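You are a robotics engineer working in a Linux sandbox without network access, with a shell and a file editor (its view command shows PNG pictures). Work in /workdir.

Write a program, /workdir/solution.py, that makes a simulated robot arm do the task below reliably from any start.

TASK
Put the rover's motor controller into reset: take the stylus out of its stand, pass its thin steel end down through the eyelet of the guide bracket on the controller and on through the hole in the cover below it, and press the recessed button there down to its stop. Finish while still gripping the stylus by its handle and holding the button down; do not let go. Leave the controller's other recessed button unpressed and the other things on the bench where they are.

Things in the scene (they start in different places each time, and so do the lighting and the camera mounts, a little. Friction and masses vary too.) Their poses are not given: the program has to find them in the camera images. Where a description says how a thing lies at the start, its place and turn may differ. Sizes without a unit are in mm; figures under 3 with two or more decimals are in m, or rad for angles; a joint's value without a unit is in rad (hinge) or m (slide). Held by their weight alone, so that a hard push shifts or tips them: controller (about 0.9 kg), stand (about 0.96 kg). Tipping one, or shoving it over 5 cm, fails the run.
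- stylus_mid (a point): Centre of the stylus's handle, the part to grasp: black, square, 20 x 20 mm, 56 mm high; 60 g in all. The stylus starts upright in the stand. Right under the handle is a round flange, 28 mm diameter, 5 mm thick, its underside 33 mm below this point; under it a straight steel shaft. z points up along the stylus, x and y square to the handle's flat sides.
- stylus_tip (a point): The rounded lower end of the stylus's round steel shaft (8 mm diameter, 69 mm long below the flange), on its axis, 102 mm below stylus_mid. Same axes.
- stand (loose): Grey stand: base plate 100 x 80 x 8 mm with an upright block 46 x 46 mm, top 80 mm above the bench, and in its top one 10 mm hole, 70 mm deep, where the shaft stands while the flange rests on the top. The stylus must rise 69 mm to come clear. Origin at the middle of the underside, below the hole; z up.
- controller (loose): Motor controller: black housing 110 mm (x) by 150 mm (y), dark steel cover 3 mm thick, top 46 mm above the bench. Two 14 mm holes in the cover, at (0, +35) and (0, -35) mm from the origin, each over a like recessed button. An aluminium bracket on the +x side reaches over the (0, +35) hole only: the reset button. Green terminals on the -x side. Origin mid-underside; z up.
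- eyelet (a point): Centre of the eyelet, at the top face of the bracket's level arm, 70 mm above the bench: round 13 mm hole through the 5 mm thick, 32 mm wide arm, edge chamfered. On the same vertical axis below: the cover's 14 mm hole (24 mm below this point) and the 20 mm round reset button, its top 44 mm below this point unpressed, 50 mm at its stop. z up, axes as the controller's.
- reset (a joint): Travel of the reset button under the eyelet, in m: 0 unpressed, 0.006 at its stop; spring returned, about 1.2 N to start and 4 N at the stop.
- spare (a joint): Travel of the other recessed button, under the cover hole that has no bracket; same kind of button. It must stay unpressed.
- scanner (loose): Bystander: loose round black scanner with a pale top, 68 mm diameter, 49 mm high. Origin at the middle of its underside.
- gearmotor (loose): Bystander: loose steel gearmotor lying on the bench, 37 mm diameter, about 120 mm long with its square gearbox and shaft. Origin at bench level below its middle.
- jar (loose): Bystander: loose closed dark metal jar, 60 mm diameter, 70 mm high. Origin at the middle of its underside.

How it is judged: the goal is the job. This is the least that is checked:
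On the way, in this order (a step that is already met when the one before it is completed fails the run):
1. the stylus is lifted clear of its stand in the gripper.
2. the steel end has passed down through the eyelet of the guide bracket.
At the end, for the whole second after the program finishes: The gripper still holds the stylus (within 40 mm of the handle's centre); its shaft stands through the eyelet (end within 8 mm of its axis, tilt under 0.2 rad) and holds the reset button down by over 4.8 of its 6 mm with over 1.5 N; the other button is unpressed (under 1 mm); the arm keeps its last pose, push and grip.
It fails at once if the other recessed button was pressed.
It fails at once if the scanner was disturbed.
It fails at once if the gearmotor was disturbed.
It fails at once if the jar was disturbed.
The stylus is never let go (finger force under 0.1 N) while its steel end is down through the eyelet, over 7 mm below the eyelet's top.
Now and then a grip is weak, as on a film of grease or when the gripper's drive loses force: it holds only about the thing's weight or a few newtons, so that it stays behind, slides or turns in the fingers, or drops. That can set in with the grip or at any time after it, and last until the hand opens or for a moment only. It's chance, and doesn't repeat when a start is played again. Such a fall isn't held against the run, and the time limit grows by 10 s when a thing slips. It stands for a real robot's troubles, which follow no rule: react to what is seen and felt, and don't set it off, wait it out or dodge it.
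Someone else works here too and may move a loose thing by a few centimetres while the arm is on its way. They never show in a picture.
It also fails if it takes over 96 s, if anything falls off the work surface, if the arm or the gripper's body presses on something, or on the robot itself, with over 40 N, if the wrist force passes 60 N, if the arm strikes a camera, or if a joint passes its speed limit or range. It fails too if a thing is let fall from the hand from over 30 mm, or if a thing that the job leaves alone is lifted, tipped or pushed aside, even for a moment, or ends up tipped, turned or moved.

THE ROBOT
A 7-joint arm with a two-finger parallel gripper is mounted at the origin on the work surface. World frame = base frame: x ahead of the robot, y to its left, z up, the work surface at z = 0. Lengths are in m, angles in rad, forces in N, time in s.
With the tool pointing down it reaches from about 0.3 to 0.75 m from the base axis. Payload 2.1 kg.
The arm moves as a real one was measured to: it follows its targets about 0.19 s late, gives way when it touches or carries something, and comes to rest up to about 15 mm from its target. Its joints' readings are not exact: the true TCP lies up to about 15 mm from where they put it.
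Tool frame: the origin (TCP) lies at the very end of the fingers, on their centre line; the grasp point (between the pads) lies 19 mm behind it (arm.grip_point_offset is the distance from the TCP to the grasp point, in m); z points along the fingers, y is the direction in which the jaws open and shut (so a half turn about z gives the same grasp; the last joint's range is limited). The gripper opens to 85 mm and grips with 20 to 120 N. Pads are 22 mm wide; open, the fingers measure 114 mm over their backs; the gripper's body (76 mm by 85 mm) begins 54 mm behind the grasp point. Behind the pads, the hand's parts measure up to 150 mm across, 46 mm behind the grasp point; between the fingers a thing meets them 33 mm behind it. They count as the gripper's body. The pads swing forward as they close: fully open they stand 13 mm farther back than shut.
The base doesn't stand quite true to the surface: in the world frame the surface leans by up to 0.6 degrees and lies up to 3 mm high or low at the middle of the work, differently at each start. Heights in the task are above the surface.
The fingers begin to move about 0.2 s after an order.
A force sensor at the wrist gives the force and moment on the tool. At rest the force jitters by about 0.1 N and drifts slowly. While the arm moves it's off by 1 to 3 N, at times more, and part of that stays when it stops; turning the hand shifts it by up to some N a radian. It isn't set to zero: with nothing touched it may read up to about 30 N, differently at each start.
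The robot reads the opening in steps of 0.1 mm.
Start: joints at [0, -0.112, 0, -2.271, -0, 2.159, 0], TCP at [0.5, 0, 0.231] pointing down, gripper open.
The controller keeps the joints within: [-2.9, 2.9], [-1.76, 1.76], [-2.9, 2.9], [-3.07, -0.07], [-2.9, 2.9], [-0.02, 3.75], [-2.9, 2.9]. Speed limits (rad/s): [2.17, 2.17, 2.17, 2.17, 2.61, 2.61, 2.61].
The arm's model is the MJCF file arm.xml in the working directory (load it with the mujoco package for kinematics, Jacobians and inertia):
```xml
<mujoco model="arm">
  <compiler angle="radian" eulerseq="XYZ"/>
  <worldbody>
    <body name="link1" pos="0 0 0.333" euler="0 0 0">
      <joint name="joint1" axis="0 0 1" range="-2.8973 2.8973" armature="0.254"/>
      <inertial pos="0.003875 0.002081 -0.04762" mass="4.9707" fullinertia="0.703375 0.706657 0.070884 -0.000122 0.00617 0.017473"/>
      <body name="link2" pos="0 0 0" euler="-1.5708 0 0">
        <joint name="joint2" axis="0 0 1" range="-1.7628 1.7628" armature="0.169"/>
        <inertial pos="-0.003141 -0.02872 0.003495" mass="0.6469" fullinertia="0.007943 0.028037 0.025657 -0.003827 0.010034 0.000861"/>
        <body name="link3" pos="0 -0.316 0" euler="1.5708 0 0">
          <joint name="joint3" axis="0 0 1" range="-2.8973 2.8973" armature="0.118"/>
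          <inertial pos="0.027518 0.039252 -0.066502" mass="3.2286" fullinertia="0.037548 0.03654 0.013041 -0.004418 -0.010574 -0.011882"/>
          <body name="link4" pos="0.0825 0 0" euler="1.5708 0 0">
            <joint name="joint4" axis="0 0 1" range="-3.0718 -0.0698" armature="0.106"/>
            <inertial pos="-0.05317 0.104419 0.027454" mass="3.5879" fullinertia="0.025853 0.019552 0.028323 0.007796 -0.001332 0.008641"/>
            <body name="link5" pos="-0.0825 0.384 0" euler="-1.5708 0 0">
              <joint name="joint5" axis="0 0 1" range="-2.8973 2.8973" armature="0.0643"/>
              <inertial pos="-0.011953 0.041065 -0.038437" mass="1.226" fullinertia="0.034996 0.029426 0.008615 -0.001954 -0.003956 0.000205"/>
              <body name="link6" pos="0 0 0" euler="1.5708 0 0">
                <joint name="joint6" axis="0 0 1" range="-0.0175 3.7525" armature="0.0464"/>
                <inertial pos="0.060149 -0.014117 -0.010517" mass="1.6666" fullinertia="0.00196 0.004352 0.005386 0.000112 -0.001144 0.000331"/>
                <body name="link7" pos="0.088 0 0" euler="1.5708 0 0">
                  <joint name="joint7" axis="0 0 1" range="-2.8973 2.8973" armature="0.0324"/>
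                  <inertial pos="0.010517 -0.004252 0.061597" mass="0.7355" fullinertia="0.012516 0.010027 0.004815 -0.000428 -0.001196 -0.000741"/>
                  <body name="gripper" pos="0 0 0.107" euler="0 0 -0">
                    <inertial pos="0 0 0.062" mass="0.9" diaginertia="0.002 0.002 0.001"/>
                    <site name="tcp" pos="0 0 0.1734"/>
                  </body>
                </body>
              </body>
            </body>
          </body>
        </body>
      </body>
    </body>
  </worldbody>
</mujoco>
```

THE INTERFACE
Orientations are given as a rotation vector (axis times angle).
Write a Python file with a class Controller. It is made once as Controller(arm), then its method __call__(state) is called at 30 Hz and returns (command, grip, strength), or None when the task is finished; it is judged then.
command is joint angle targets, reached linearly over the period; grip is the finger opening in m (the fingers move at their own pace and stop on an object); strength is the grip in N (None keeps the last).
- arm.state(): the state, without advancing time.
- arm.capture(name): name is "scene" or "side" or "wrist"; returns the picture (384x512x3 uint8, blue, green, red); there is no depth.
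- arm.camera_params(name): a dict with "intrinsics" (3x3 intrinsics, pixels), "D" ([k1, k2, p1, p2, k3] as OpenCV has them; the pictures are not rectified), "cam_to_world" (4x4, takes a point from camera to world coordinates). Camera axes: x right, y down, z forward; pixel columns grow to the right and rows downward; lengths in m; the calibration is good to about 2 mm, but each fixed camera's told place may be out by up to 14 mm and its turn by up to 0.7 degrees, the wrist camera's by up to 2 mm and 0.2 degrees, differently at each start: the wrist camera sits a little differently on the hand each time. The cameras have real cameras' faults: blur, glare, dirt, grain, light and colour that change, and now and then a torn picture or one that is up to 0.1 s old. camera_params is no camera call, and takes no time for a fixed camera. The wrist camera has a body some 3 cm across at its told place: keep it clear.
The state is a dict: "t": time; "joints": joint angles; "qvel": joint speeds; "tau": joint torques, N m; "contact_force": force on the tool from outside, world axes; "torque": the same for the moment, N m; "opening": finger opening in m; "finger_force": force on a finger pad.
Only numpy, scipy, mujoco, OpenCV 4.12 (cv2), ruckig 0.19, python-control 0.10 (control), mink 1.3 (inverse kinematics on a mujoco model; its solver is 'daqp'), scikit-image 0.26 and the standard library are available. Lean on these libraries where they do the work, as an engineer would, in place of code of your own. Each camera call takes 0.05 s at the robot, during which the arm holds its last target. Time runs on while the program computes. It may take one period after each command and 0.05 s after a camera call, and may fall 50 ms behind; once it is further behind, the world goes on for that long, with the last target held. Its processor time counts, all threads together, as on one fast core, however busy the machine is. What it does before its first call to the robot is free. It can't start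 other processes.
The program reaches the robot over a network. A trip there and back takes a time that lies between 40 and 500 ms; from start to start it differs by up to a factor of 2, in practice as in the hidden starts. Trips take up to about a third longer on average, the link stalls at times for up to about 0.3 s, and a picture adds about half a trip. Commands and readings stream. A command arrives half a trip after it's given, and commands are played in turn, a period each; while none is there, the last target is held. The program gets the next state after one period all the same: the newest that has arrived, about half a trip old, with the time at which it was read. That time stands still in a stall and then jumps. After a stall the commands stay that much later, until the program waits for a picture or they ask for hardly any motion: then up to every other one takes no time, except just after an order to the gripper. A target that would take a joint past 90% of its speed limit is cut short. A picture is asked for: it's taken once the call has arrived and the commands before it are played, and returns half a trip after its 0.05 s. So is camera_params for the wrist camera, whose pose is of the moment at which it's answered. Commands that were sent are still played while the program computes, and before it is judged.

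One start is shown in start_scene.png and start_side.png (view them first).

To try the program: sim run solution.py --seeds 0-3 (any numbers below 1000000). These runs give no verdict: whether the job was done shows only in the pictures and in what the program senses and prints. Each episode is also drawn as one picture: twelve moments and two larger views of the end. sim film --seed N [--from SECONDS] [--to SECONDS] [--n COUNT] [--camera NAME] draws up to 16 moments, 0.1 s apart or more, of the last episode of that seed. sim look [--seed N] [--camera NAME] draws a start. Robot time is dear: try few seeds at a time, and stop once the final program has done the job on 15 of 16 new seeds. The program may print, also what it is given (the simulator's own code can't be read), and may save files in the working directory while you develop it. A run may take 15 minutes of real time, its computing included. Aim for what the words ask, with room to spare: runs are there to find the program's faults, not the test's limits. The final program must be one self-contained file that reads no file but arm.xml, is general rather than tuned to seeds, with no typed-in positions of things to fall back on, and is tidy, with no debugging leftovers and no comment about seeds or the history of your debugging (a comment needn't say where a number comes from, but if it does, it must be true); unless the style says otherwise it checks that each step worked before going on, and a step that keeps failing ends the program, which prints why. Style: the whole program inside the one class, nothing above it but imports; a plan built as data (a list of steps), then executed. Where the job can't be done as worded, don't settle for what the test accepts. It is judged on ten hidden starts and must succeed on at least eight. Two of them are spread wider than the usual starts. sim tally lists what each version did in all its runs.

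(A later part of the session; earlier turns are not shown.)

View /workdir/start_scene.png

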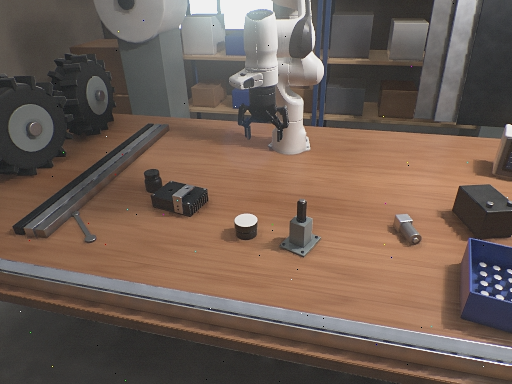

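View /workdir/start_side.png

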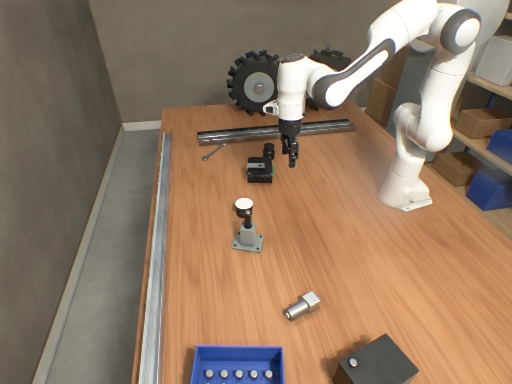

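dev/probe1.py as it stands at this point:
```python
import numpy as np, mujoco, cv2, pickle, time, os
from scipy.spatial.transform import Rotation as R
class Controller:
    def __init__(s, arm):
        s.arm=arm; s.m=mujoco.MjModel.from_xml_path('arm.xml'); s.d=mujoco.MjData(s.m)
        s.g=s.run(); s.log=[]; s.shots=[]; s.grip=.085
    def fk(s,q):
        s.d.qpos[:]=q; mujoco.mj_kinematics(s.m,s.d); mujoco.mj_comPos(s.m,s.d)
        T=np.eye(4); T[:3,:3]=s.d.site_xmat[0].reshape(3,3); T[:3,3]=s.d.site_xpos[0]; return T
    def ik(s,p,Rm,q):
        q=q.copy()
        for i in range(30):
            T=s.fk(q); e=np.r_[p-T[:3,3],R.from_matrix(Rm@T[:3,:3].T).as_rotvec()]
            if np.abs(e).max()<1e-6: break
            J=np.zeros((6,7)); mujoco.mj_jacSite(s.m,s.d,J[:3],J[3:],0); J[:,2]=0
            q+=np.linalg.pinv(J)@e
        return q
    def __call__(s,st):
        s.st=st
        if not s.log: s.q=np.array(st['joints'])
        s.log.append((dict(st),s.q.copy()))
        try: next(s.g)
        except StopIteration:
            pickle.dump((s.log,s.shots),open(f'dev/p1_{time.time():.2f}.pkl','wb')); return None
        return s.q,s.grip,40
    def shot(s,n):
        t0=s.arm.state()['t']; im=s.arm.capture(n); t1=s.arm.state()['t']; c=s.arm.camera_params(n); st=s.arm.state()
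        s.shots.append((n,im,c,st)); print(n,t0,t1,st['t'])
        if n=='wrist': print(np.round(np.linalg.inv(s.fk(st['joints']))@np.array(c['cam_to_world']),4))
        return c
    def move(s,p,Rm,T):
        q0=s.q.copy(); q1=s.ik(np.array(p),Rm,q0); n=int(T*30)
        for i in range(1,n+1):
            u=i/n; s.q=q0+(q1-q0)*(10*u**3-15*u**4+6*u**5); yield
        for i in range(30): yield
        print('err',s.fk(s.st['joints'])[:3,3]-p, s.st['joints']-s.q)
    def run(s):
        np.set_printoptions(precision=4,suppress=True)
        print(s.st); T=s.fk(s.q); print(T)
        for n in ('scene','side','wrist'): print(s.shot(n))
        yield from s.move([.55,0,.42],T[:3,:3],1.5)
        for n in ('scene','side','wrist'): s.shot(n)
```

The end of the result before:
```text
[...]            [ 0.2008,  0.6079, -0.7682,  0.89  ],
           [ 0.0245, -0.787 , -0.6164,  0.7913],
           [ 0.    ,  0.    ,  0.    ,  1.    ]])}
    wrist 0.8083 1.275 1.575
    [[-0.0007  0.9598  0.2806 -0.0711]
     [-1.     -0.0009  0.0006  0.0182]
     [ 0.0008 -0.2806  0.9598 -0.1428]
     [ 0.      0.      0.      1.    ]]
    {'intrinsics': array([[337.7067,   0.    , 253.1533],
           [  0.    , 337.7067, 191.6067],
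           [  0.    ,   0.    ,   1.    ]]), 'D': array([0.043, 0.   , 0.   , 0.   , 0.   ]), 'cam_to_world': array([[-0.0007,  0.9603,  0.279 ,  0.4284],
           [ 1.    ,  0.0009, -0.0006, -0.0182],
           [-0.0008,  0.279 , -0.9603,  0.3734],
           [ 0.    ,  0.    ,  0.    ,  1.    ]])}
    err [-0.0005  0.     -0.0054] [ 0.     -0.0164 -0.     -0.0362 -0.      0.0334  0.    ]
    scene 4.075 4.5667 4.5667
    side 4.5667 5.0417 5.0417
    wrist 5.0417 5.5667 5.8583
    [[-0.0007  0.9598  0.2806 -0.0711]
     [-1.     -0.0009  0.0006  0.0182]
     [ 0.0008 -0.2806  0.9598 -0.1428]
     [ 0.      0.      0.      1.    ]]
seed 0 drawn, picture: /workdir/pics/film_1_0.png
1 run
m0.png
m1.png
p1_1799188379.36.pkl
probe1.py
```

```bash
cd /workdir; cat > dev/a.py <<'E'
import pickle,glob,cv2,numpy as np
np.set_printoptions(precision=4,suppress=True,linewidth=200)
log,shots=pickle.load(open(glob.glob('dev/p1_*')[0],'rb'))
for st,q in log[::3]: print(round(st['t'],3),q[[1,3,5]],st['joints'][[1,3,5]],st['tau'][[1,3,5]],st['contact_force'])
up=lambda a,f:cv2.resize(a,None,fx=f,fy=f,interpolation=cv2.INTER_CUBIC)
cv2.imwrite('dev/v.png',np.vstack([np.hstack([up(shots[2][1],2),up(shots[5][1],2)]),np.hstack([up(shots[3][1][100:292,150:406],4),up(shots[4][1][120:312,150:406],4)])]))
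E
python dev/a.py; python -c "import matplotlib; print(matplotlib.__version__)"
```

View /workdir/dev/v.png

```text
0.0 [-0.1118 -2.2728  2.1594] [-0.1118 -2.2728  2.1594] [-26.2883  22.6074   2.4712] [  8.8783  17.2794 -28.9567]
1.667 [-0.1115 -2.2712  2.158 ] [-0.1118 -2.2728  2.1594] [-26.3428  22.6365   2.4402] [  9.0263  17.2828 -28.9758]
1.767 [-0.1102 -2.2615  2.1497] [-0.1118 -2.2728  2.1594] [-26.289   22.5972   2.4696] [  8.9571  17.1695 -29.0192]
1.867 [-0.1071 -2.2389  2.1302] [-0.1118 -2.2728  2.1594] [-26.2721  22.6244   2.4534] [  8.9739  17.2916 -28.8954]
1.958 [-0.1019 -2.2014  2.0979] [-0.1118 -2.2728  2.1594] [-26.2006  22.5      2.4121] [  8.933   17.1694 -28.9792]
2.083 [-0.0947 -2.1499  2.0536] [-0.1118 -2.2731  2.1594] [-26.3734  22.838    2.44  ] [  8.8452  17.1223 -29.0225]
2.183 [-0.086  -2.087   1.9993] [-0.1118 -2.2731  2.1594] [-27.0331  24.0859   2.3855] [  8.7673  17.5058 -28.975 ]
2.267 [-0.0762 -2.0166  1.9387] [-0.1118 -2.2715  2.1594] [-27.6731  25.2581   2.0094] [  8.1849  17.5183 -29.4394]
2.375 [-0.0661 -1.9437  1.8759] [-0.1118 -2.2583  2.1527] [-27.9987  25.9358   1.7784] [  7.6691  16.9576 -30.253 ]
2.467 [-0.0564 -1.8733  1.8153] [-0.1118 -2.2319  2.1292] [-27.7829  25.627    1.8396] [  8.6815  17.8407 -29.8261]
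2.567 [-0.0476 -1.8103  1.761 ] [-0.1117 -2.1897  2.0902] [-27.744   25.9473   1.8178] [  8.7108  16.9706 -29.2368]
2.658 [-0.0405 -1.7588  1.7167] [-0.1106 -2.1402  2.0442] [-27.6142  25.8604   1.7522] [  8.9014  17.4274 -29.689 ]
2.775 [-0.0353 -1.7214  1.6844] [-0.1065 -2.0657  1.9764] [-27.5754  25.4763   1.7368] [  9.9865  18.1044 -31.1258]
2.875 [-0.0322 -1.6987  1.6649] [-0.1004 -1.9968  1.9152] [-27.6053  25.1764   1.7329] [  9.3615  16.5285 -28.9923]
2.975 [-0.0308 -1.6891  1.6566] [-0.0928 -1.929   1.8559] [-27.6341  24.7852   1.6688] [  9.4176  17.0575 -28.5271]
3.067 [-0.0306 -1.6875  1.6552] [-0.0854 -1.8719  1.8066] [-27.5455  24.3927   1.6824] [  8.8996  18.0998 -28.1887]
3.183 [-0.0306 -1.6875  1.6552] [-0.0763 -1.8112  1.7549] [-27.4548  24.0919   1.6968] [  8.6906  16.8364 -28.8025]
3.275 [-0.0306 -1.6875  1.6552] [-0.0698 -1.7753  1.7252] [-27.4674  23.9425   1.6219] [  9.0738  17.3407 -27.8216]
3.383 [-0.0306 -1.6875  1.6552] [-0.063  -1.7473  1.703 ] [-27.7253  23.9882   1.6607] [  8.5482  17.1626 -28.9079]
3.475 [-0.0306 -1.6875  1.6552] [-0.0581 -1.7345  1.6939] [-28.1809  24.2741   1.7017] [  8.6037  17.5828 -28.7144]
3.583 [-0.0306 -1.6875  1.6552] [-0.0533 -1.728   1.6902] [-28.9735  24.8457   1.6576] [  8.5566  17.3466 -28.9991]
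3.667 [-0.0306 -1.6875  1.6552] [-0.0504 -1.7261  1.6895] [-29.3676  25.0666   1.7028] [  8.6058  17.3252 -29.405 ]
3.75 [-0.0306 -1.6875  1.6552] [-0.0484 -1.7252  1.6894] [-29.586   25.1067   1.7444] [  8.7406  17.4834 -29.5664]
3.875 [-0.0306 -1.6875  1.6552] [-0.047  -1.7245  1.6892] [-29.4958  25.1269   1.6943] [  8.7757  17.2516 -29.2162]
3.975 [-0.0306 -1.6875  1.6552] [-0.047  -1.7241  1.6889] [-29.3854  25.0096   1.689 ] [  8.6902  17.259  -29.0566]
4.075 [-0.0306 -1.6875  1.6552] [-0.047  -1.7237  1.6886] [-29.3083  24.9812   1.7034] [  8.5813  17.4104 -28.9683]
3.11.2
```

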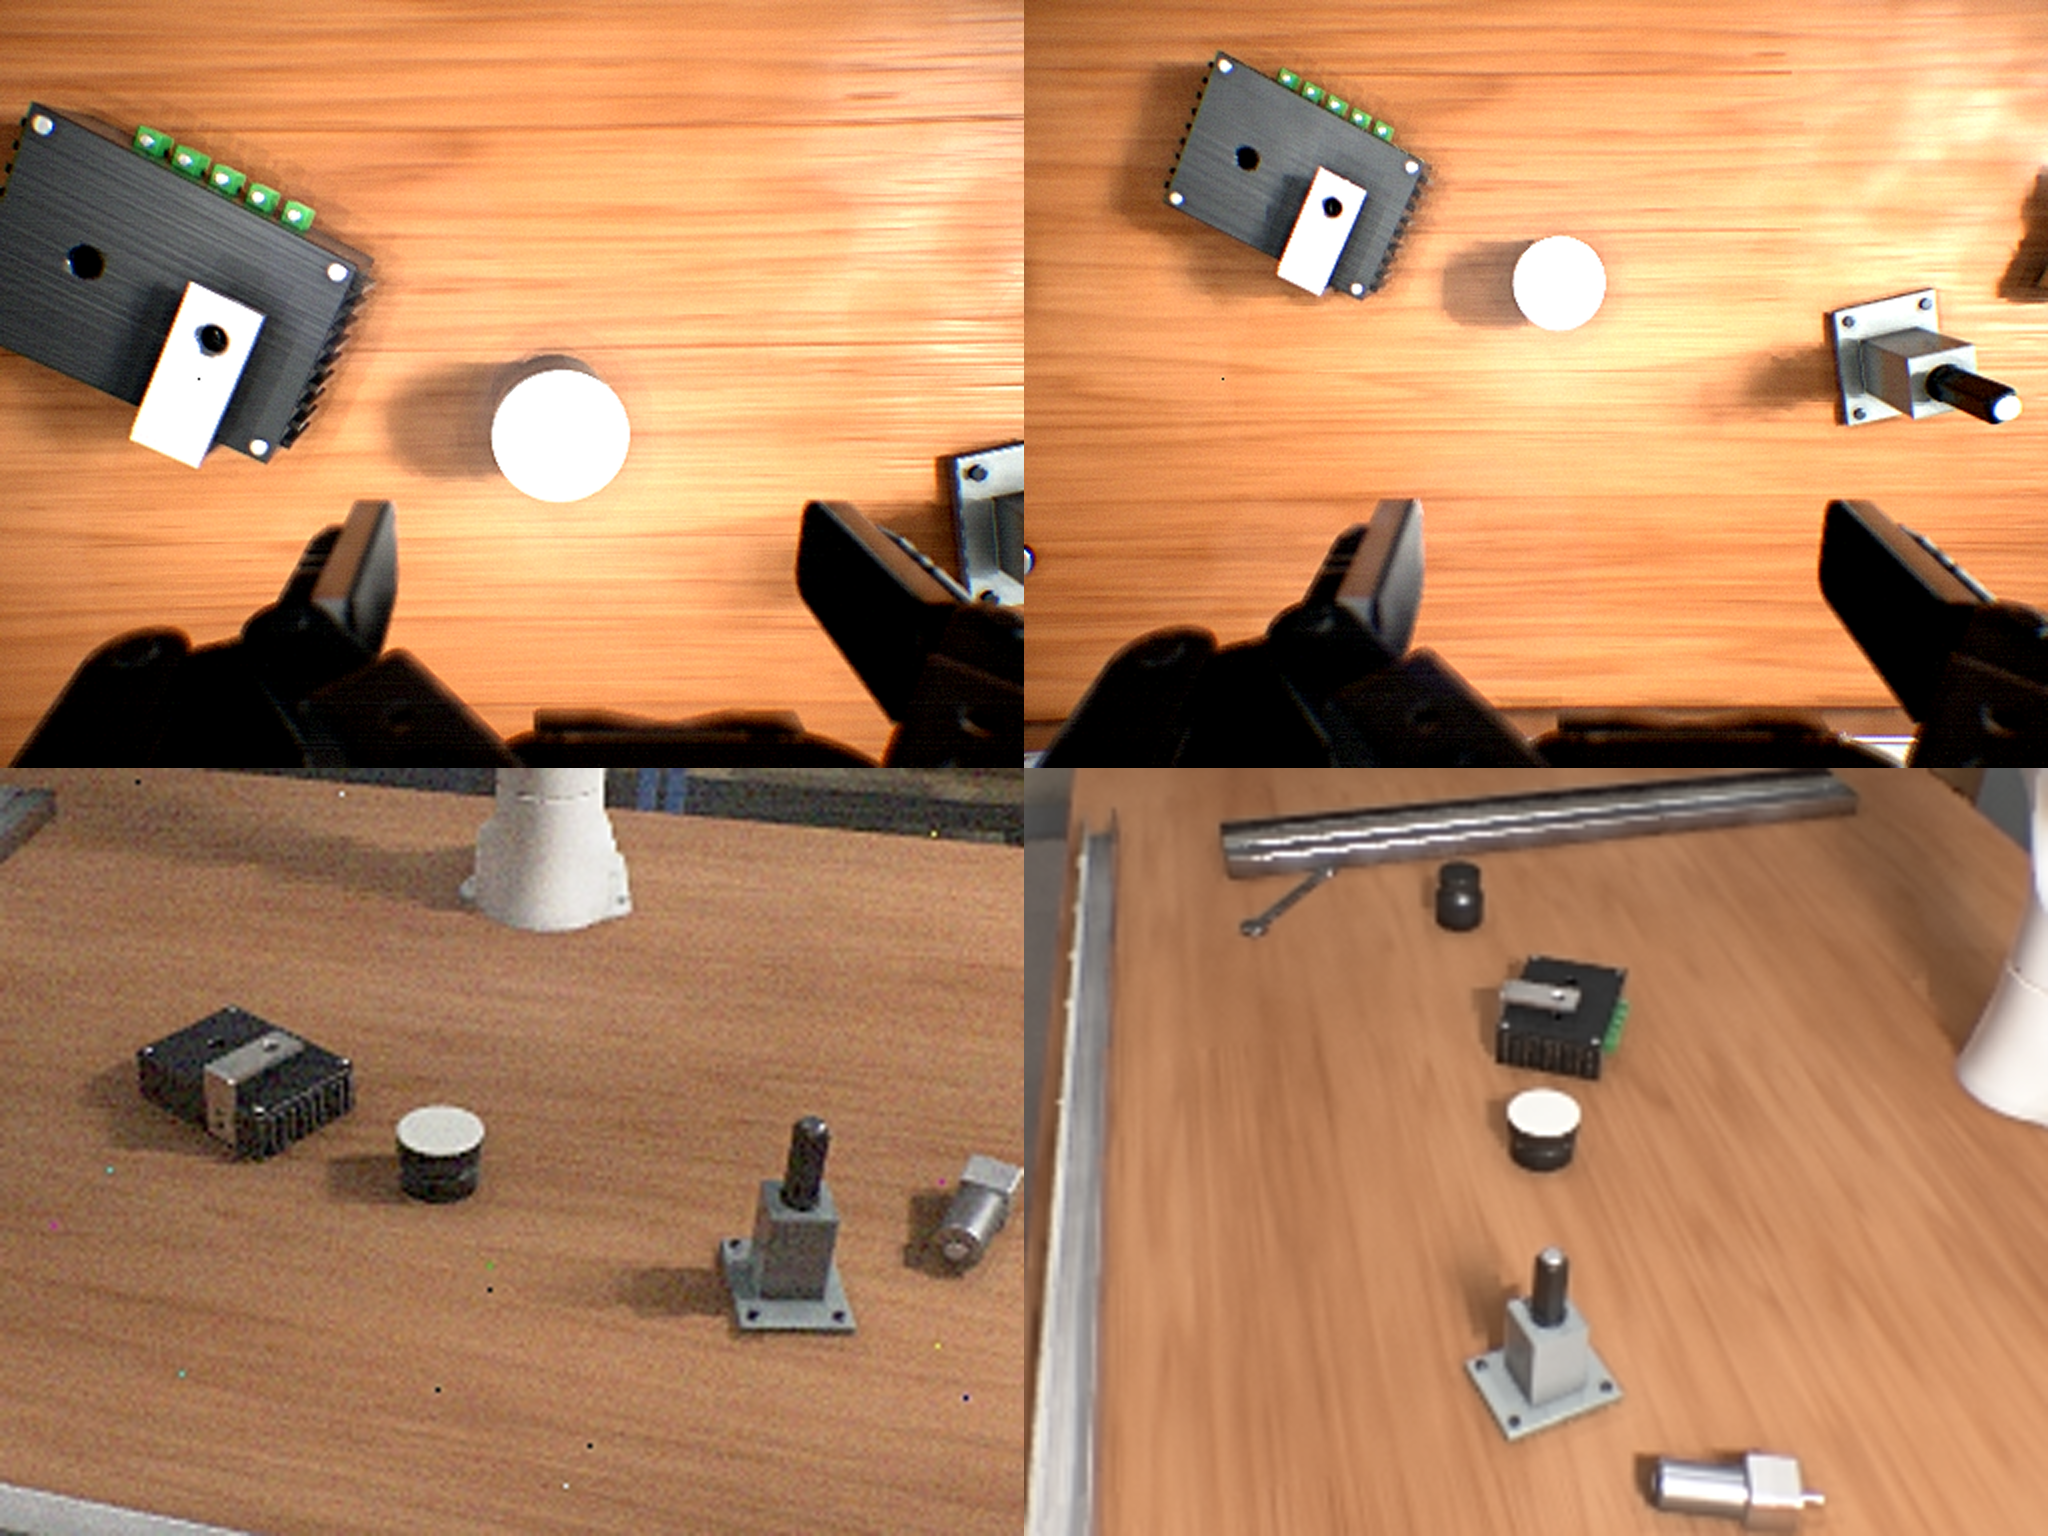

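```bash
cd /workdir; for s in 6 7 8 9 10 11 12 13 14 15 16 17; do for c in scene side wrist; do sim look --seed $s --camera $c >/dev/null; done; done
cat > dev/coarse.py <<'E'
import itertools, numpy as np, cv2
from scipy.spatial.transform import Rotation
class Coarse:
    BOXES={'stand':[((-50,-40,0),(50,40,8),0),((-23,-23,8),(23,23,80),0),((-11,-11,80),(11,11,141),1)],
           'controller':[((-55,-78,0),(55,78,46),1),((55,19,0),(60,51,65),0),((-16,19,65),(60,51,70),0)]}
    @staticmethod
    def pose(p=(0,0,0),yaw=0.):
        T=np.eye(4); c,s=np.cos(yaw),np.sin(yaw); T[:2,:2]=[[c,-s],[s,c]]; T[:3,3]=p; return T
    @staticmethod
    def project(K,T,pts):
        h=(pts@T[:3,:3].T+T[:3,3])@K.T
        return h[...,:2]/h[...,2:]
    def colour_classes(self,image,K,view):
        img=cv2.GaussianBlur(cv2.medianBlur(image,3),(0,0),.8).astype(np.float32)+4
        grid=np.array([(x,y,0) for x in np.linspace(.3,.75,20) for y in np.linspace(-.4,.4,30)])
        uv=np.clip(self.project(K,view,grid).astype(int),0,(511,383))
        bench=np.median(img[uv[:,1],uv[:,0]],axis=0)
        warmth=np.log(img[...,2]/img[...,0])/np.log(bench[2]/bench[0])
        level=img[...,1]/bench[1]
        foreign=np.clip((.75-warmth)/.35,0,1)
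        dark=np.clip((.75-level)/.3,0,1)
        return np.dstack([foreign,foreign*dark,foreign*(1-dark)]).astype(np.float32)
    def sightings(self,thing,classes,K,view):
        boxes=[(np.array(list(itertools.product(*zip(lo,hi))))/1000,dark) for lo,hi,dark in self.BOXES[thing]]
        yaws=np.radians(np.arange(0,180,30) if thing=='stand' else np.arange(0,360,20))
        found=[]
        for x,y in itertools.product(np.arange(.3,.81,.125),np.arange(-.4375,.44,.125)):
            cell=self.project(K,view,np.array([(x+a,y+b,0) for a in(-.065,.065) for b in (-.065,.065)]))
            reach=np.ceil(np.ptp(cell,axis=0)/2).astype(int)
            best=(0,)
            for yaw in yaws:
                T=view@self.pose((x,y,0),yaw)
                outlines=[self.project(K,T,c) for c,_ in boxes]
                lo=np.floor(np.min(outlines,axis=(0,1)))-5; size=(np.max(outlines,axis=(0,1))+6-lo).astype(int)
                tpl=np.zeros((size[1],size[0],3),np.float32)
                for o,(_,dark) in zip(outlines,boxes):
                    cv2.fillConvexPoly(tpl,cv2.convexHull(((o-lo)*16).astype(np.int32)),(1,dark,1-dark),shift=4)
                win=cv2.warpAffine(classes,np.c_[np.eye(2),reach-lo],tuple(size+2*reach),flags=cv2.INTER_NEAREST)
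                if win[...,0].sum()<.4*tpl[...,0].sum(): break
                _,score,_,at=cv2.minMaxLoc(cv2.matchTemplate(win,tpl,cv2.TM_CCOEFF_NORMED))
                if score>best[0]:
                    uv=self.project(K,T,np.zeros(3))+at-reach
                    g=np.linalg.solve(K@view[:3,[0,1,3]],[*uv,1])
                    best=(score,g[0]/g[2],g[1]/g[2],yaw)
            if best[0]>.3: found.append(best)
        return sorted(found,reverse=True)
if __name__=='__main__':
    import pickle,glob,time
    log,shots=pickle.load(open(glob.glob('dev/p1_*')[0],'rb'))
    c=Coarse(); tiles=[]
    for s in range(18):
        for k in range(2):
            cam=shots[k][2]; K=cam['intrinsics']; view=np.linalg.inv(cam['cam_to_world'])
            im=cv2.undistort(cv2.imread(f'pics/look_{3*s+k+1}.png'),K,cam['D'])
            t=time.process_time(); cl=c.colour_classes(im,K,view); out=[]
            for th in c.BOXES:
                f=c.sightings(th,cl,K,view); b=f[0]
                sec=[g for g in f if np.hypot(g[1]-b[1],g[2]-b[2])>.06]
                out.append((np.round(b,2).tolist(),round(sec[0][0],2) if sec else 0))
                for lo,hi,_ in c.BOXES[th]:
                    o=c.project(K,view@c.pose((b[1],b[2],0),b[3]),np.array(list(itertools.product(*zip(lo,hi))))/1000)
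                    cv2.polylines(im,[cv2.convexHull(o.astype(np.int32))],True,(0,255,0) if th=='stand' else (255,255,0))
            print(s,k,out,round(time.process_time()-t,2)); tiles.append(im[90:330,100:420])
    cv2.imwrite('dev/v.png',np.vstack([np.hstack(tiles[i:i+6]) for i in range(0,36,6)]))
    w=[cv2.imread(f'pics/look_{3*s+3}.png') for s in range(6,18)]
    cv2.imwrite('dev/w.png',np.vstack([np.hstack(w[i:i+4]) for i in range(0,12,4)]))
E
python dev/coarse.py
```

View /workdir/dev/v.png

View /workdir/dev/w.png

```text
0 0 [([0.79, 0.57, 0.29, 0.0], 0.52), ([0.73, 0.42, -0.17, 5.59], 0.42)] 1.45
0 1 [([0.82, 0.6, 0.29, 0.0], 0.54), ([0.7, 0.46, -0.17, 5.93], 0.43)] 1.04
1 0 [([0.9, 0.44, -0.07, 0.0], 0.55), ([0.82, 0.39, 0.22, 0.7], 0.4)] 1.37
1 1 [([0.84, 0.46, -0.07, 0.0], 0.53), ([0.66, 0.41, 0.2, 0.35], 0.44)] 1.22
2 0 [([0.78, 0.4, 0.15, 2.62], 0.5), ([0.73, 0.58, -0.16, 5.93], 0.45)] 1.22
2 1 [([0.89, 0.45, 0.13, 2.62], 0.56), ([0.75, 0.6, -0.17, 5.93], 0.43)] 1.17
3 0 [([0.8, 0.35, -0.17, 2.62], 0.54), ([0.75, 0.34, 0.25, 0.0], 0.46)] 1.28
3 1 [([0.69, 0.42, -0.14, 2.62], 0.53), ([0.81, 0.42, 0.25, 0.0], 0.43)] 1.02
4 0 [([0.77, 0.5, 0.11, 0.0], 0.43), ([0.71, 0.61, -0.11, 5.93], 0.4)] 1.23
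4 1 [([0.83, 0.53, 0.14, 0.0], 0.51), ([0.51, 0.65, -0.06, 5.59], 0.45)] 0.88
5 0 [([0.76, 0.59, -0.3, 2.62], 0.5), ([0.69, 0.46, 0.14, 5.93], 0.43)] 1.17
5 1 [([0.77, 0.63, -0.25, 2.62], 0.53), ([0.82, 0.49, 0.14, 0.0], 0.4)] 1.1
6 0 [([0.82, 0.54, 0.24, 0.0], 0.58), ([0.72, 0.49, -0.13, 5.93], 0.43)] 1.48
6 1 [([0.77, 0.59, 0.26, 0.0], 0.53), ([0.67, 0.55, -0.08, 0.0], 0.45)] 1.0
7 0 [([0.88, 0.56, -0.15, 0.52], 0.44), ([0.66, 0.41, 0.14, 5.93], 0.41)] 1.39
7 1 [([0.8, 0.6, -0.2, 0.52], 0.59), ([0.79, 0.46, 0.09, 5.93], 0.43)] 1.04
8 0 [([0.67, 0.6, 0.2, 0.0], 0.45), ([0.66, 0.48, -0.22, 0.35], 0.45)] 1.39
8 1 [([0.68, 0.6, 0.19, 0.0], 0.53), ([0.58, 0.47, -0.24, 0.35], 0.4)] 1.09
9 0 [([0.88, 0.59, -0.23, 0.52], 0.43), ([0.69, 0.46, 0.14, 0.35], 0.38)] 1.33
9 1 [([0.73, 0.58, -0.22, 0.52], 0.57), ([0.8, 0.47, 0.13, 0.35], 0.36)] 1.2
10 0 [([0.81, 0.43, 0.22, 0.52], 0.51), ([0.71, 0.46, -0.16, 5.93], 0.44)] 1.38
10 1 [([0.87, 0.5, 0.22, 0.52], 0.45), ([0.72, 0.52, -0.12, 5.93], 0.45)] 1.21
11 0 [([0.77, 0.57, 0.15, 2.62], 0.48), ([0.74, 0.43, -0.3, 5.59], 0.41)] 1.29
11 1 [([0.74, 0.61, 0.14, 2.62], 0.54), ([0.6, 0.49, -0.35, 5.93], 0.41)] 0.94
12 0 [([0.81, 0.44, -0.07, 2.62], 0.47), ([0.66, 0.58, 0.13, 5.93], 0.4)] 1.46
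12 1 [([0.84, 0.44, -0.13, 2.62], 0.57), ([0.8, 0.58, 0.08, 5.93], 0.41)] 1.18
13 0 [([0.84, 0.59, -0.11, 2.62], 0.43), ([0.7, 0.49, 0.14, 5.93], 0.42)] 1.49
13 1 [([0.73, 0.59, -0.08, 1.05], 0.55), ([0.76, 0.52, 0.14, 0.0], 0.38)] 1.12
14 0 [([0.81, 0.41, -0.12, 0.52], 0.53), ([0.52, 0.62, 0.28, 3.84], 0.43)] 1.32
14 1 [([0.8, 0.46, -0.08, 0.0], 0.57), ([0.76, 0.66, 0.29, 0.35], 0.4)] 1.18
15 0 [([0.88, 0.46, 0.25, 0.0], 0.49), ([0.8, 0.58, -0.29, 5.93], 0.4)] 1.37
15 1 [([0.85, 0.48, 0.24, 0.0], 0.58), ([0.5, 0.58, -0.27, 5.93], 0.44)] 1.24
16 0 [([0.87, 0.44, -0.14, 0.52], 0.58), ([0.76, 0.6, 0.09, 0.0], 0.42)] 1.48
16 1 [([0.78, 0.47, -0.17, 0.52], 0.63), ([0.79, 0.63, 0.08, 0.0], 0.4)] 1.1
17 0 [([0.83, 0.57, 0.15, 0.0], 0.49), ([0.65, 0.58, -0.3, 5.93], 0.41)] 1.29
17 1 [([0.84, 0.59, 0.15, 0.0], 0.57), ([0.69, 0.58, -0.31, 0.0], 0.44)] 1.06
```

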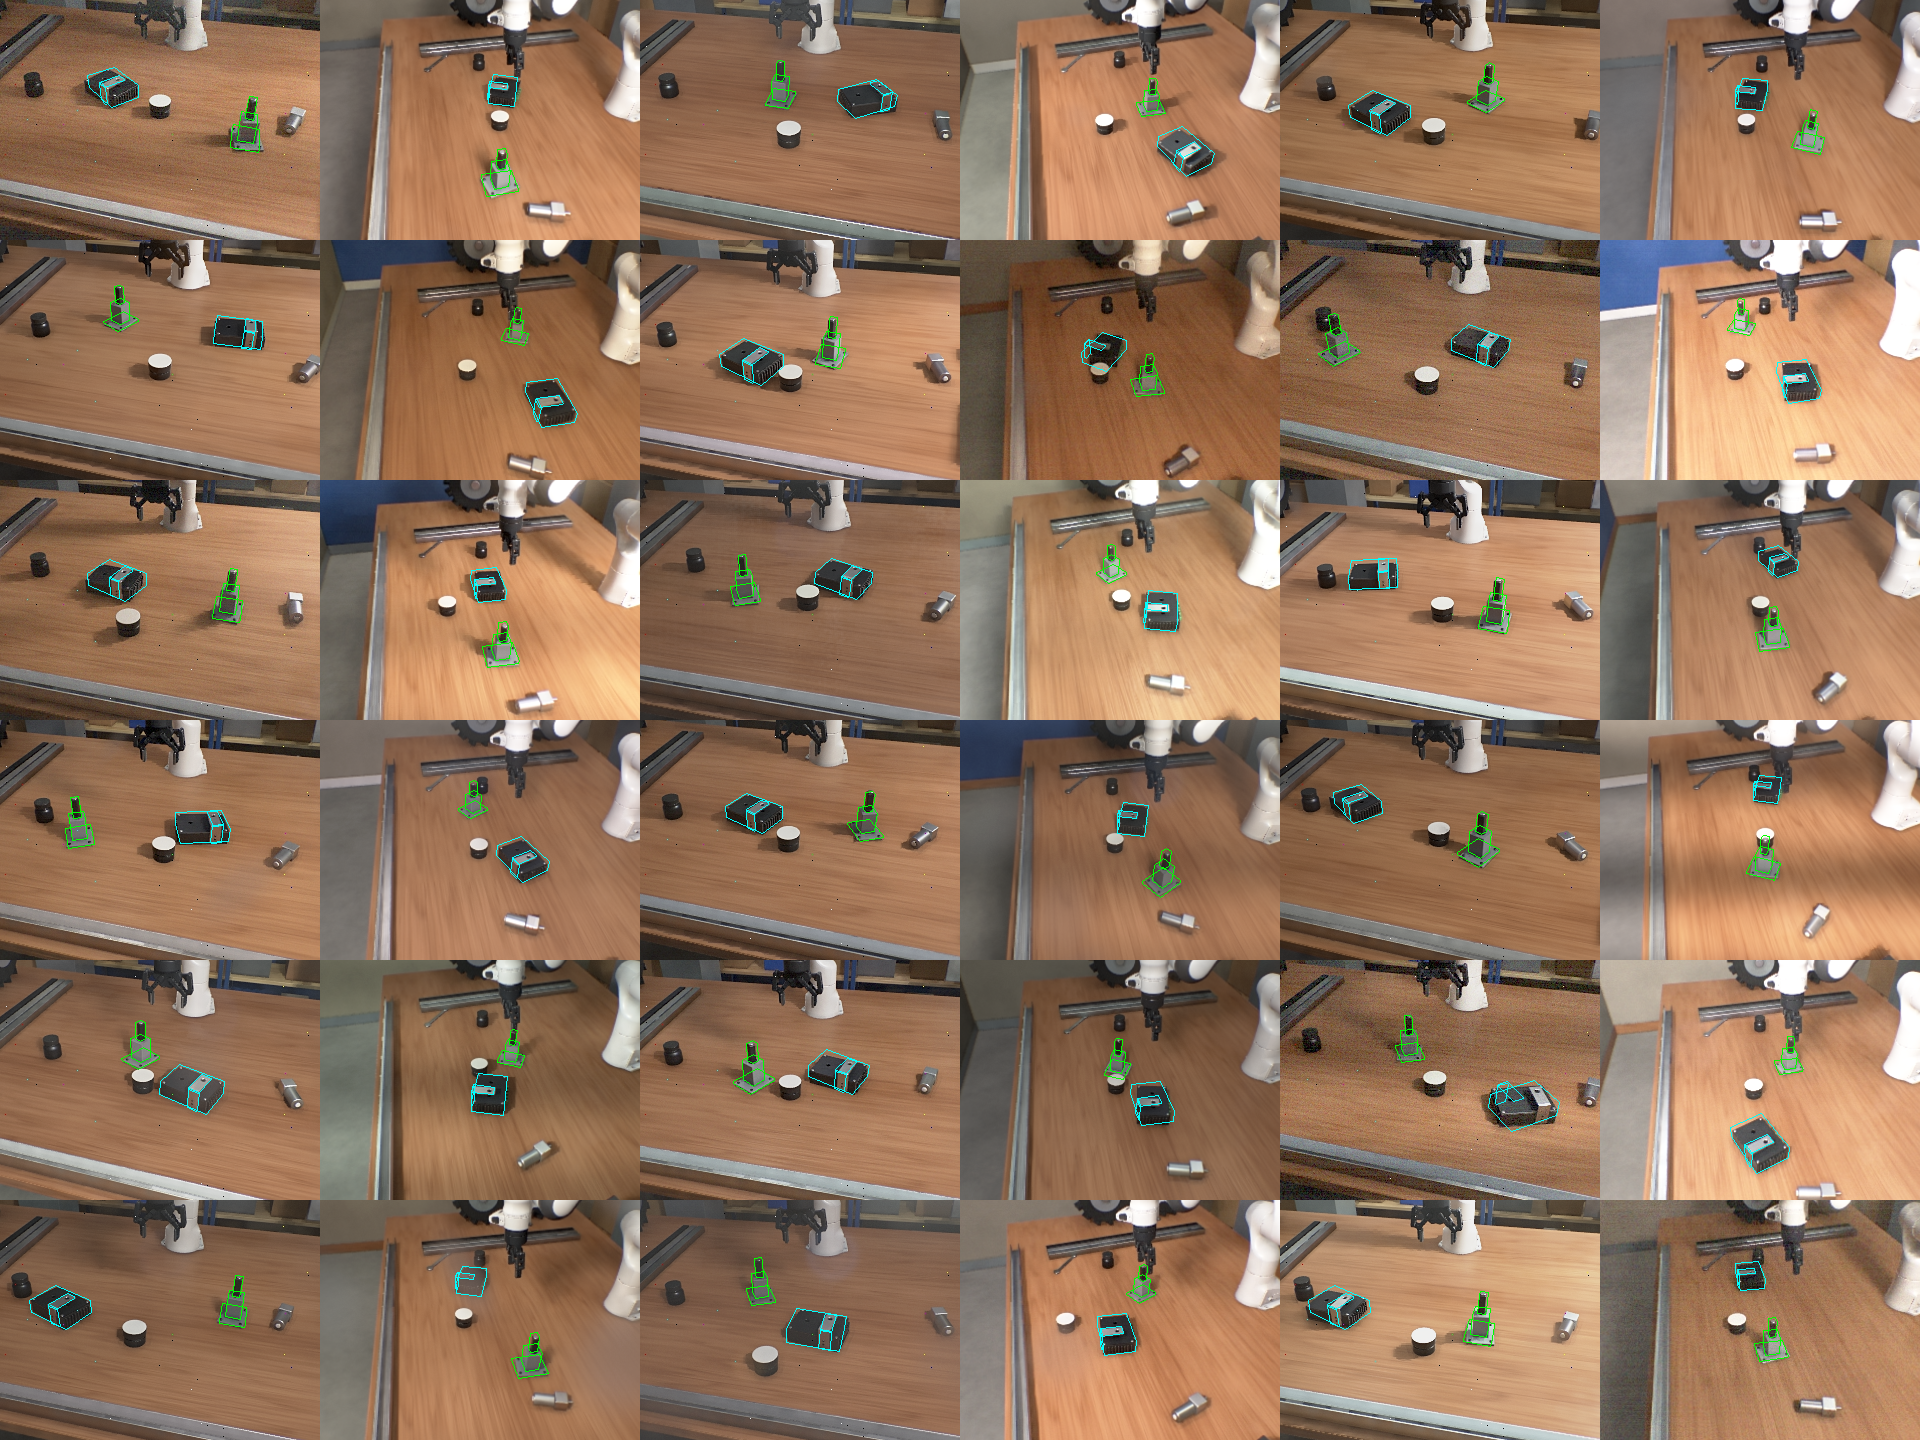

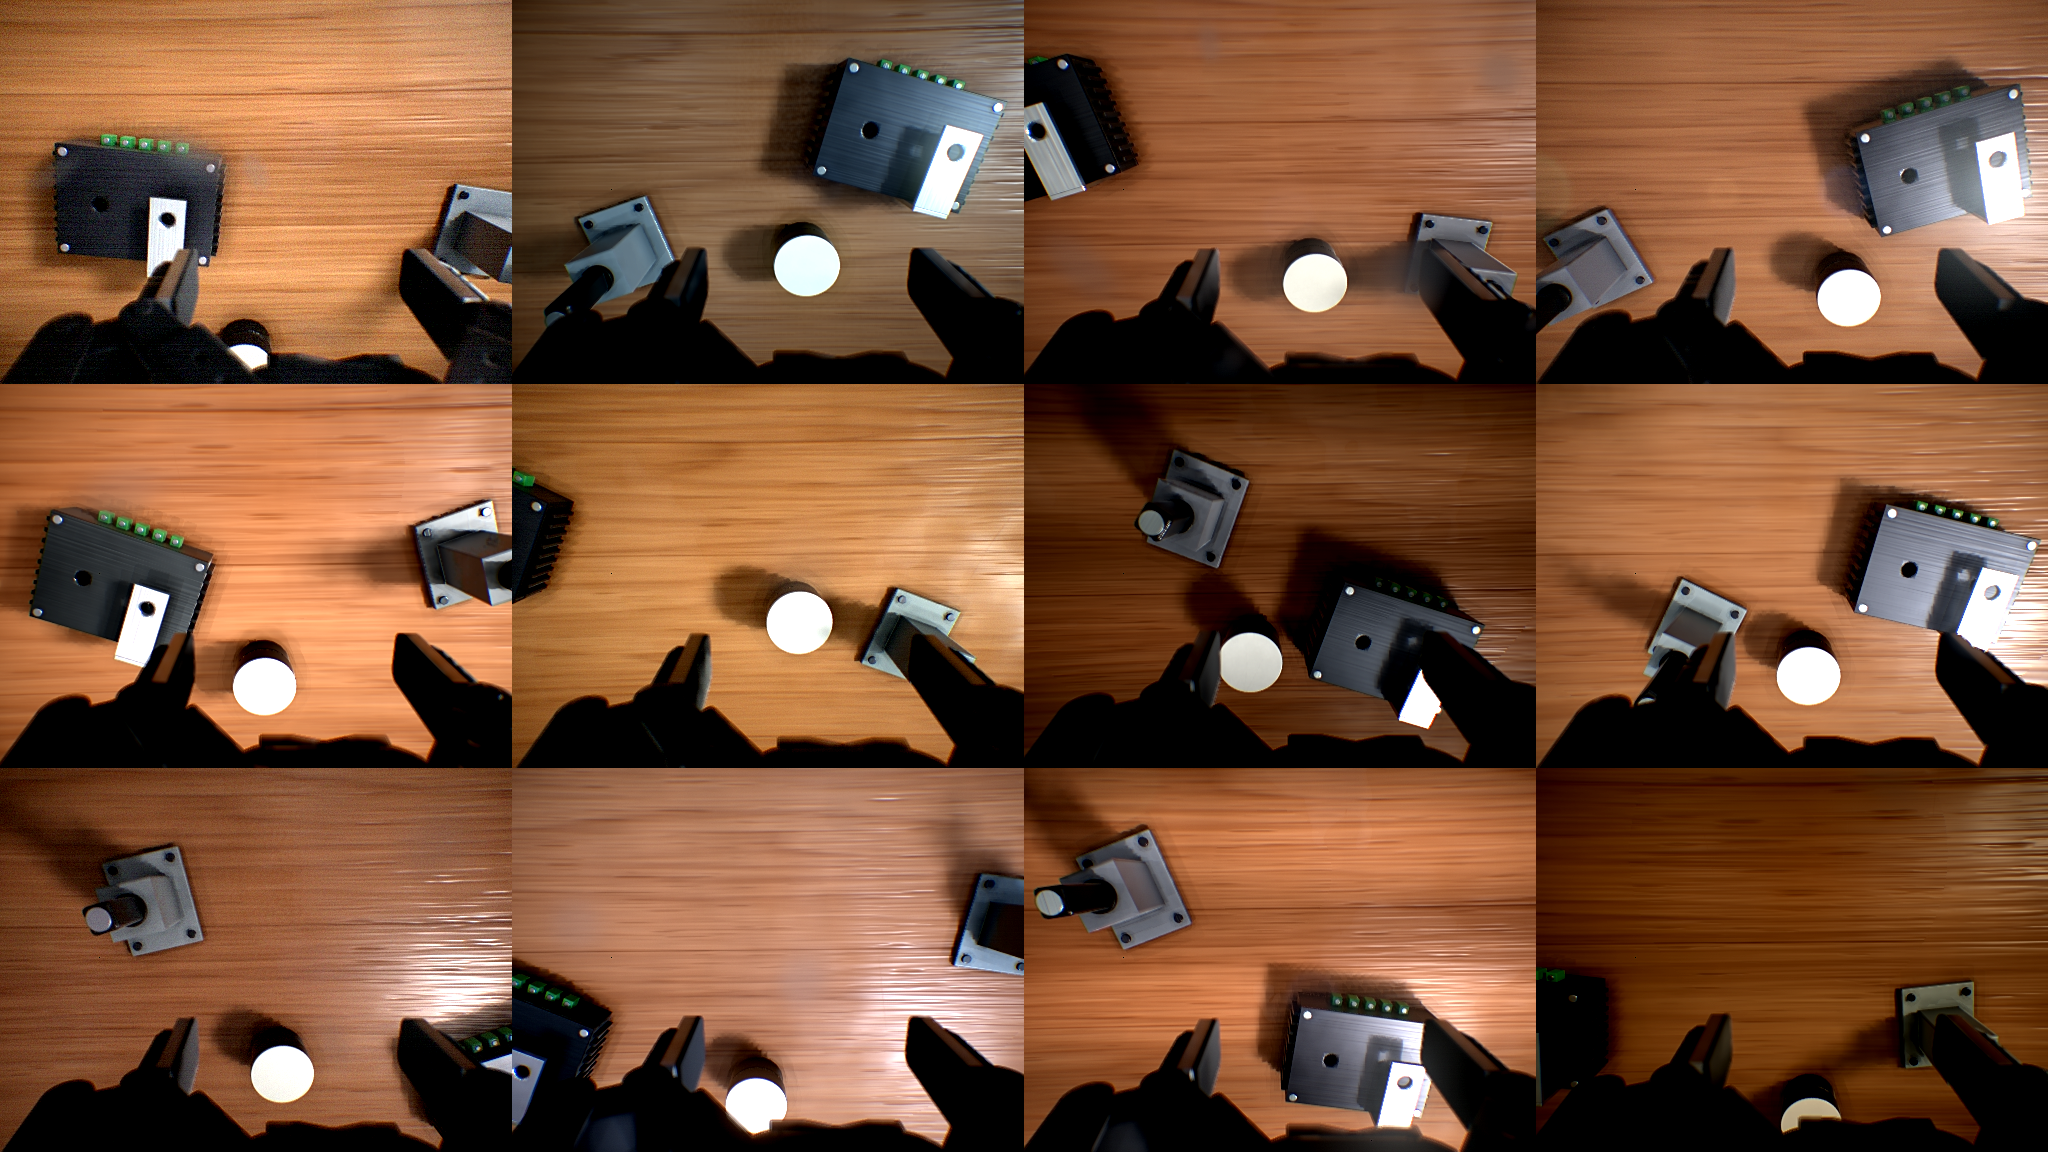

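```bash
cd /workdir; python - <<'E'
a=open('dev/coarse.py').read().split("if __name__")[0]
b=open('dev/probe1.py').read().split("    def run(s):")[0].replace('p1_','p2_').replace("print(n,t0,t1,st['t'])","").replace("if n=='wrist': print","if 0: print")
b+='''
    def run(s):
        np.set_printoptions(precision=4,suppress=True,linewidth=200)
        c=Coarse(); res={k:[] for k in c.BOXES}
        for n in ('scene','side'):
            cam=s.shot(n); K=cam['intrinsics']; view=np.linalg.inv(cam['cam_to_world'])
            cl=c.colour_classes(cv2.undistort(s.shots[-1][1],K,cam['D']),K,view)
            for k in res: res[k].append(c.sightings(k,cl,K,view)[0])
        print({k:np.array(v) for k,v in res.items()})
        S=np.mean(res['stand'],0)[1:3]; C=np.mean(res['controller'],0)[1:3]
        D=lambda y: R.from_euler('z',y).as_matrix()@np.diag([1.,-1,-1])
        for d,z,y in (((0,0.02),.2,0),((-.03,.05),.14,.5),((.03,0),.14,-.4)):
            yield from s.move([*(C+d),z],D(y),1.5); s.shot('wrist')
        yield from s.move([*C,.23],D(0),1)
        for d,z,y in (((0.01,0.0),.23,0),((.02,.03),.19,.7),((0,0),.175,0)):
            yield from s.move([*(S+d),z],D(y),1.5); s.shot('wrist')
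        p=np.array([*S,.19])
        yield from s.move(p,D(0),.5)
        for ax in range(3):
            for a in (.012,-.012,0):
                yield from s.move(p+a*np.eye(3)[ax],D(0),.5)
        q0=s.q.copy()
        for f in (2,4):
          for i in range(60):
            s.q=q0+.02*np.sin(2*np.pi*f*i/30)*min(1,(60-i)/45); yield
          s.q=q0
          for i in range(20): yield
'''
open('dev/probe2.py','w').write(a+b)
E
sim run dev/probe2.py --seeds 1,9; ls dev
```

```text
seed 1: ran (48.33 s, 2.77 s of it while the program computed)
  peaks (forces smoothed over 0.04 s; joint_speed as a share of its limit): {'wrist_N': 2.43, 'joint_speed': 0.34}
  printed:
    {'stand': array([[ 0.9148,  0.4747, -0.0498,  0.    ],
           [ 0.8644,  0.4533, -0.0556,  0.    ]]), 'controller': array([[0.8086, 0.4414, 0.2241, 0.6981],
           [0.6968, 0.421 , 0.2234, 0.3491]])}
    err [-0.0036 -0.0018  0.0003] [-0.0079 -0.0009  0.0085  0.0037  0.     -0.0209 -0.0086]
    err [-0.0025 -0.0028  0.0006] [-0.0104 -0.0019  0.0085  0.0037  0.     -0.021   0.0151]
    err [-0.0066 -0.002  -0.0013] [ 0.0041 -0.0131 -0.002  -0.0202  0.      0.0028 -0.0078]
    err [ 0.0042 -0.0001 -0.003 ] [-0.003   0.0074 -0.0011 -0.0025  0.      0.0197  0.0138]
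    err [ 0.006  -0.0005 -0.0055] [ 0.0092  0.0222 -0.0093  0.008   0.      0.0176  0.016 ]
    err [-0.004  -0.0017  0.0003] [-0.0033 -0.0012 -0.0005  0.0034  0.     -0.0201  0.0137]
    err [ 0.0004  0.0023 -0.0041] [ 0.0055  0.0219 -0.0005  0.0182  0.     -0.0183 -0.0063]
    err [ 0.0049  0.0018 -0.0053] [ 0.0055  0.0172 -0.0005  0.0017  0.      0.0229 -0.0062]
    err [-0.0028  0.0013 -0.0029] [ 0.0027 -0.0125 -0.0005 -0.026   0.      0.0268 -0.008 ]
    err [ 0.0057  0.0021 -0.0052] [ 0.0065  0.0216 -0.0005  0.0069  0.      0.0189 -0.0022]
    err [-0.0034  0.0018 -0.0027] [ 0.0035 -0.0129 -0.0005 -0.0245  0.      0.0217 -0.0052]
    err [-0.0026 -0.0023 -0.0027] [-0.005  -0.0094 -0.0005 -0.0207  0.      0.0214 -0.0125]
    err [-0.0031  0.0028 -0.0028] [ 0.0055 -0.0126 -0.0005 -0.0245  0.      0.0222  0.0186]
    err [-0.0022 -0.0021 -0.0028] [-0.0046 -0.0082 -0.0005 -0.0197  0.      0.0217 -0.0069]
    err [ 0.0015 -0.0026 -0.0076] [-0.0046  0.0101 -0.0005 -0.0134  0.      0.0335 -0.0069]
    err [-0.0044 -0.0019 -0.0006] [-0.0046 -0.0006 -0.0005  0.0017  0.     -0.0179 -0.0069]
    err [-0.0009 -0.0023 -0.0068] [-0.0046  0.0111 -0.0005 -0.0068  0.      0.0151 -0.0069]
seed 9: ran (47.57 s, 2.62 s of it while the program computed)
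  peaks (forces smoothed over 0.04 s; joint_speed as a share of its limit): {'wrist_N': 3.44, 'joint_speed': 0.37}; upsets: ['controller was moved 22 mm at 7.9 s']
  printed:
    {'stand': array([[ 0.8765,  0.5919, -0.2195,  0.5236],
           [ 0.7412,  0.6025, -0.1953,  0.5236]]), 'controller': array([[0.7122, 0.4726, 0.1438, 0.3491],
           [0.7558, 0.4973, 0.1553, 0.3491]])}
    err [-0.0062 -0.0031 -0.0009] [-0.0062 -0.0082  0.0046 -0.0088  0.     -0.0141 -0.01  ]
    err [-0.0027 -0.0026  0.0006] [-0.0073 -0.0013  0.0046  0.0042  0.     -0.0208  0.0146]
    err [-0.0051 -0.0002 -0.0019] [ 0.004  -0.0123 -0.0017 -0.0236  0.      0.0157 -0.0078]
    err [ 0.0043 -0.0007 -0.0034] [-0.0026  0.0096 -0.0013 -0.0004  0.      0.0182  0.0138]
    err [-0.002   0.     -0.0036] [ 0.0045 -0.0139 -0.0054 -0.033   0.      0.0332  0.0135]
    err [-0.0043  0.      0.    ] [-0.0016 -0.0005 -0.0002  0.003   0.     -0.0196  0.0148]
    err [-0.0004  0.0024 -0.0027] [ 0.0037  0.012  -0.0003  0.0146  0.     -0.0196 -0.0073]
    err [ 0.0023  0.0015 -0.0063] [ 0.0037  0.0111 -0.0003 -0.001   0.      0.0131 -0.0072]
    err [-0.0037 -0.0006 -0.0026] [-0.0024 -0.0155 -0.0003 -0.0333  0.      0.0295 -0.011 ]
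    err [ 0.0045  0.001  -0.0057] [ 0.0043  0.0221 -0.0003  0.0183  0.     -0.0024  0.0015]
    err [-0.005   0.0001 -0.0028] [-0.0021 -0.0109 -0.0003 -0.0238  0.      0.0131 -0.0048]
    err [-0.0013 -0.0009 -0.0028] [-0.0017  0.0004 -0.0003 -0.0073  0.      0.0077 -0.0105]
    err [-0.0041  0.0031 -0.0022] [ 0.0026 -0.0153 -0.0003 -0.0297  0.      0.0188  0.0167]
    err [-0.0012 -0.0008 -0.0021] [-0.0014 -0.0034 -0.0003 -0.012   0.      0.0131 -0.0011]
    err [ 0.0023 -0.002  -0.0083] [-0.0014  0.0086 -0.0003 -0.0125  0.      0.0325 -0.0011]
    err [-0.0044  0.0004 -0.0011] [-0.0014  0.0001 -0.0003  0.001   0.     -0.0166 -0.0011]
    err [-0.0011 -0.0008 -0.0073] [-0.0014  0.0092 -0.0003 -0.005   0.      0.0095 -0.0011]
seed 1 drawn, picture: /workdir/pics/film_3_1.png
seed 9 drawn, picture: /workdir/pics/film_3_9.png
2 run
a.py
coarse.py
m0.png
m1.png
p1_1799188379.36.pkl
p2_1799188588.67.pkl
p2_1799188590.39.pkl
probe1.py
probe2.py
v.png
w.png
```

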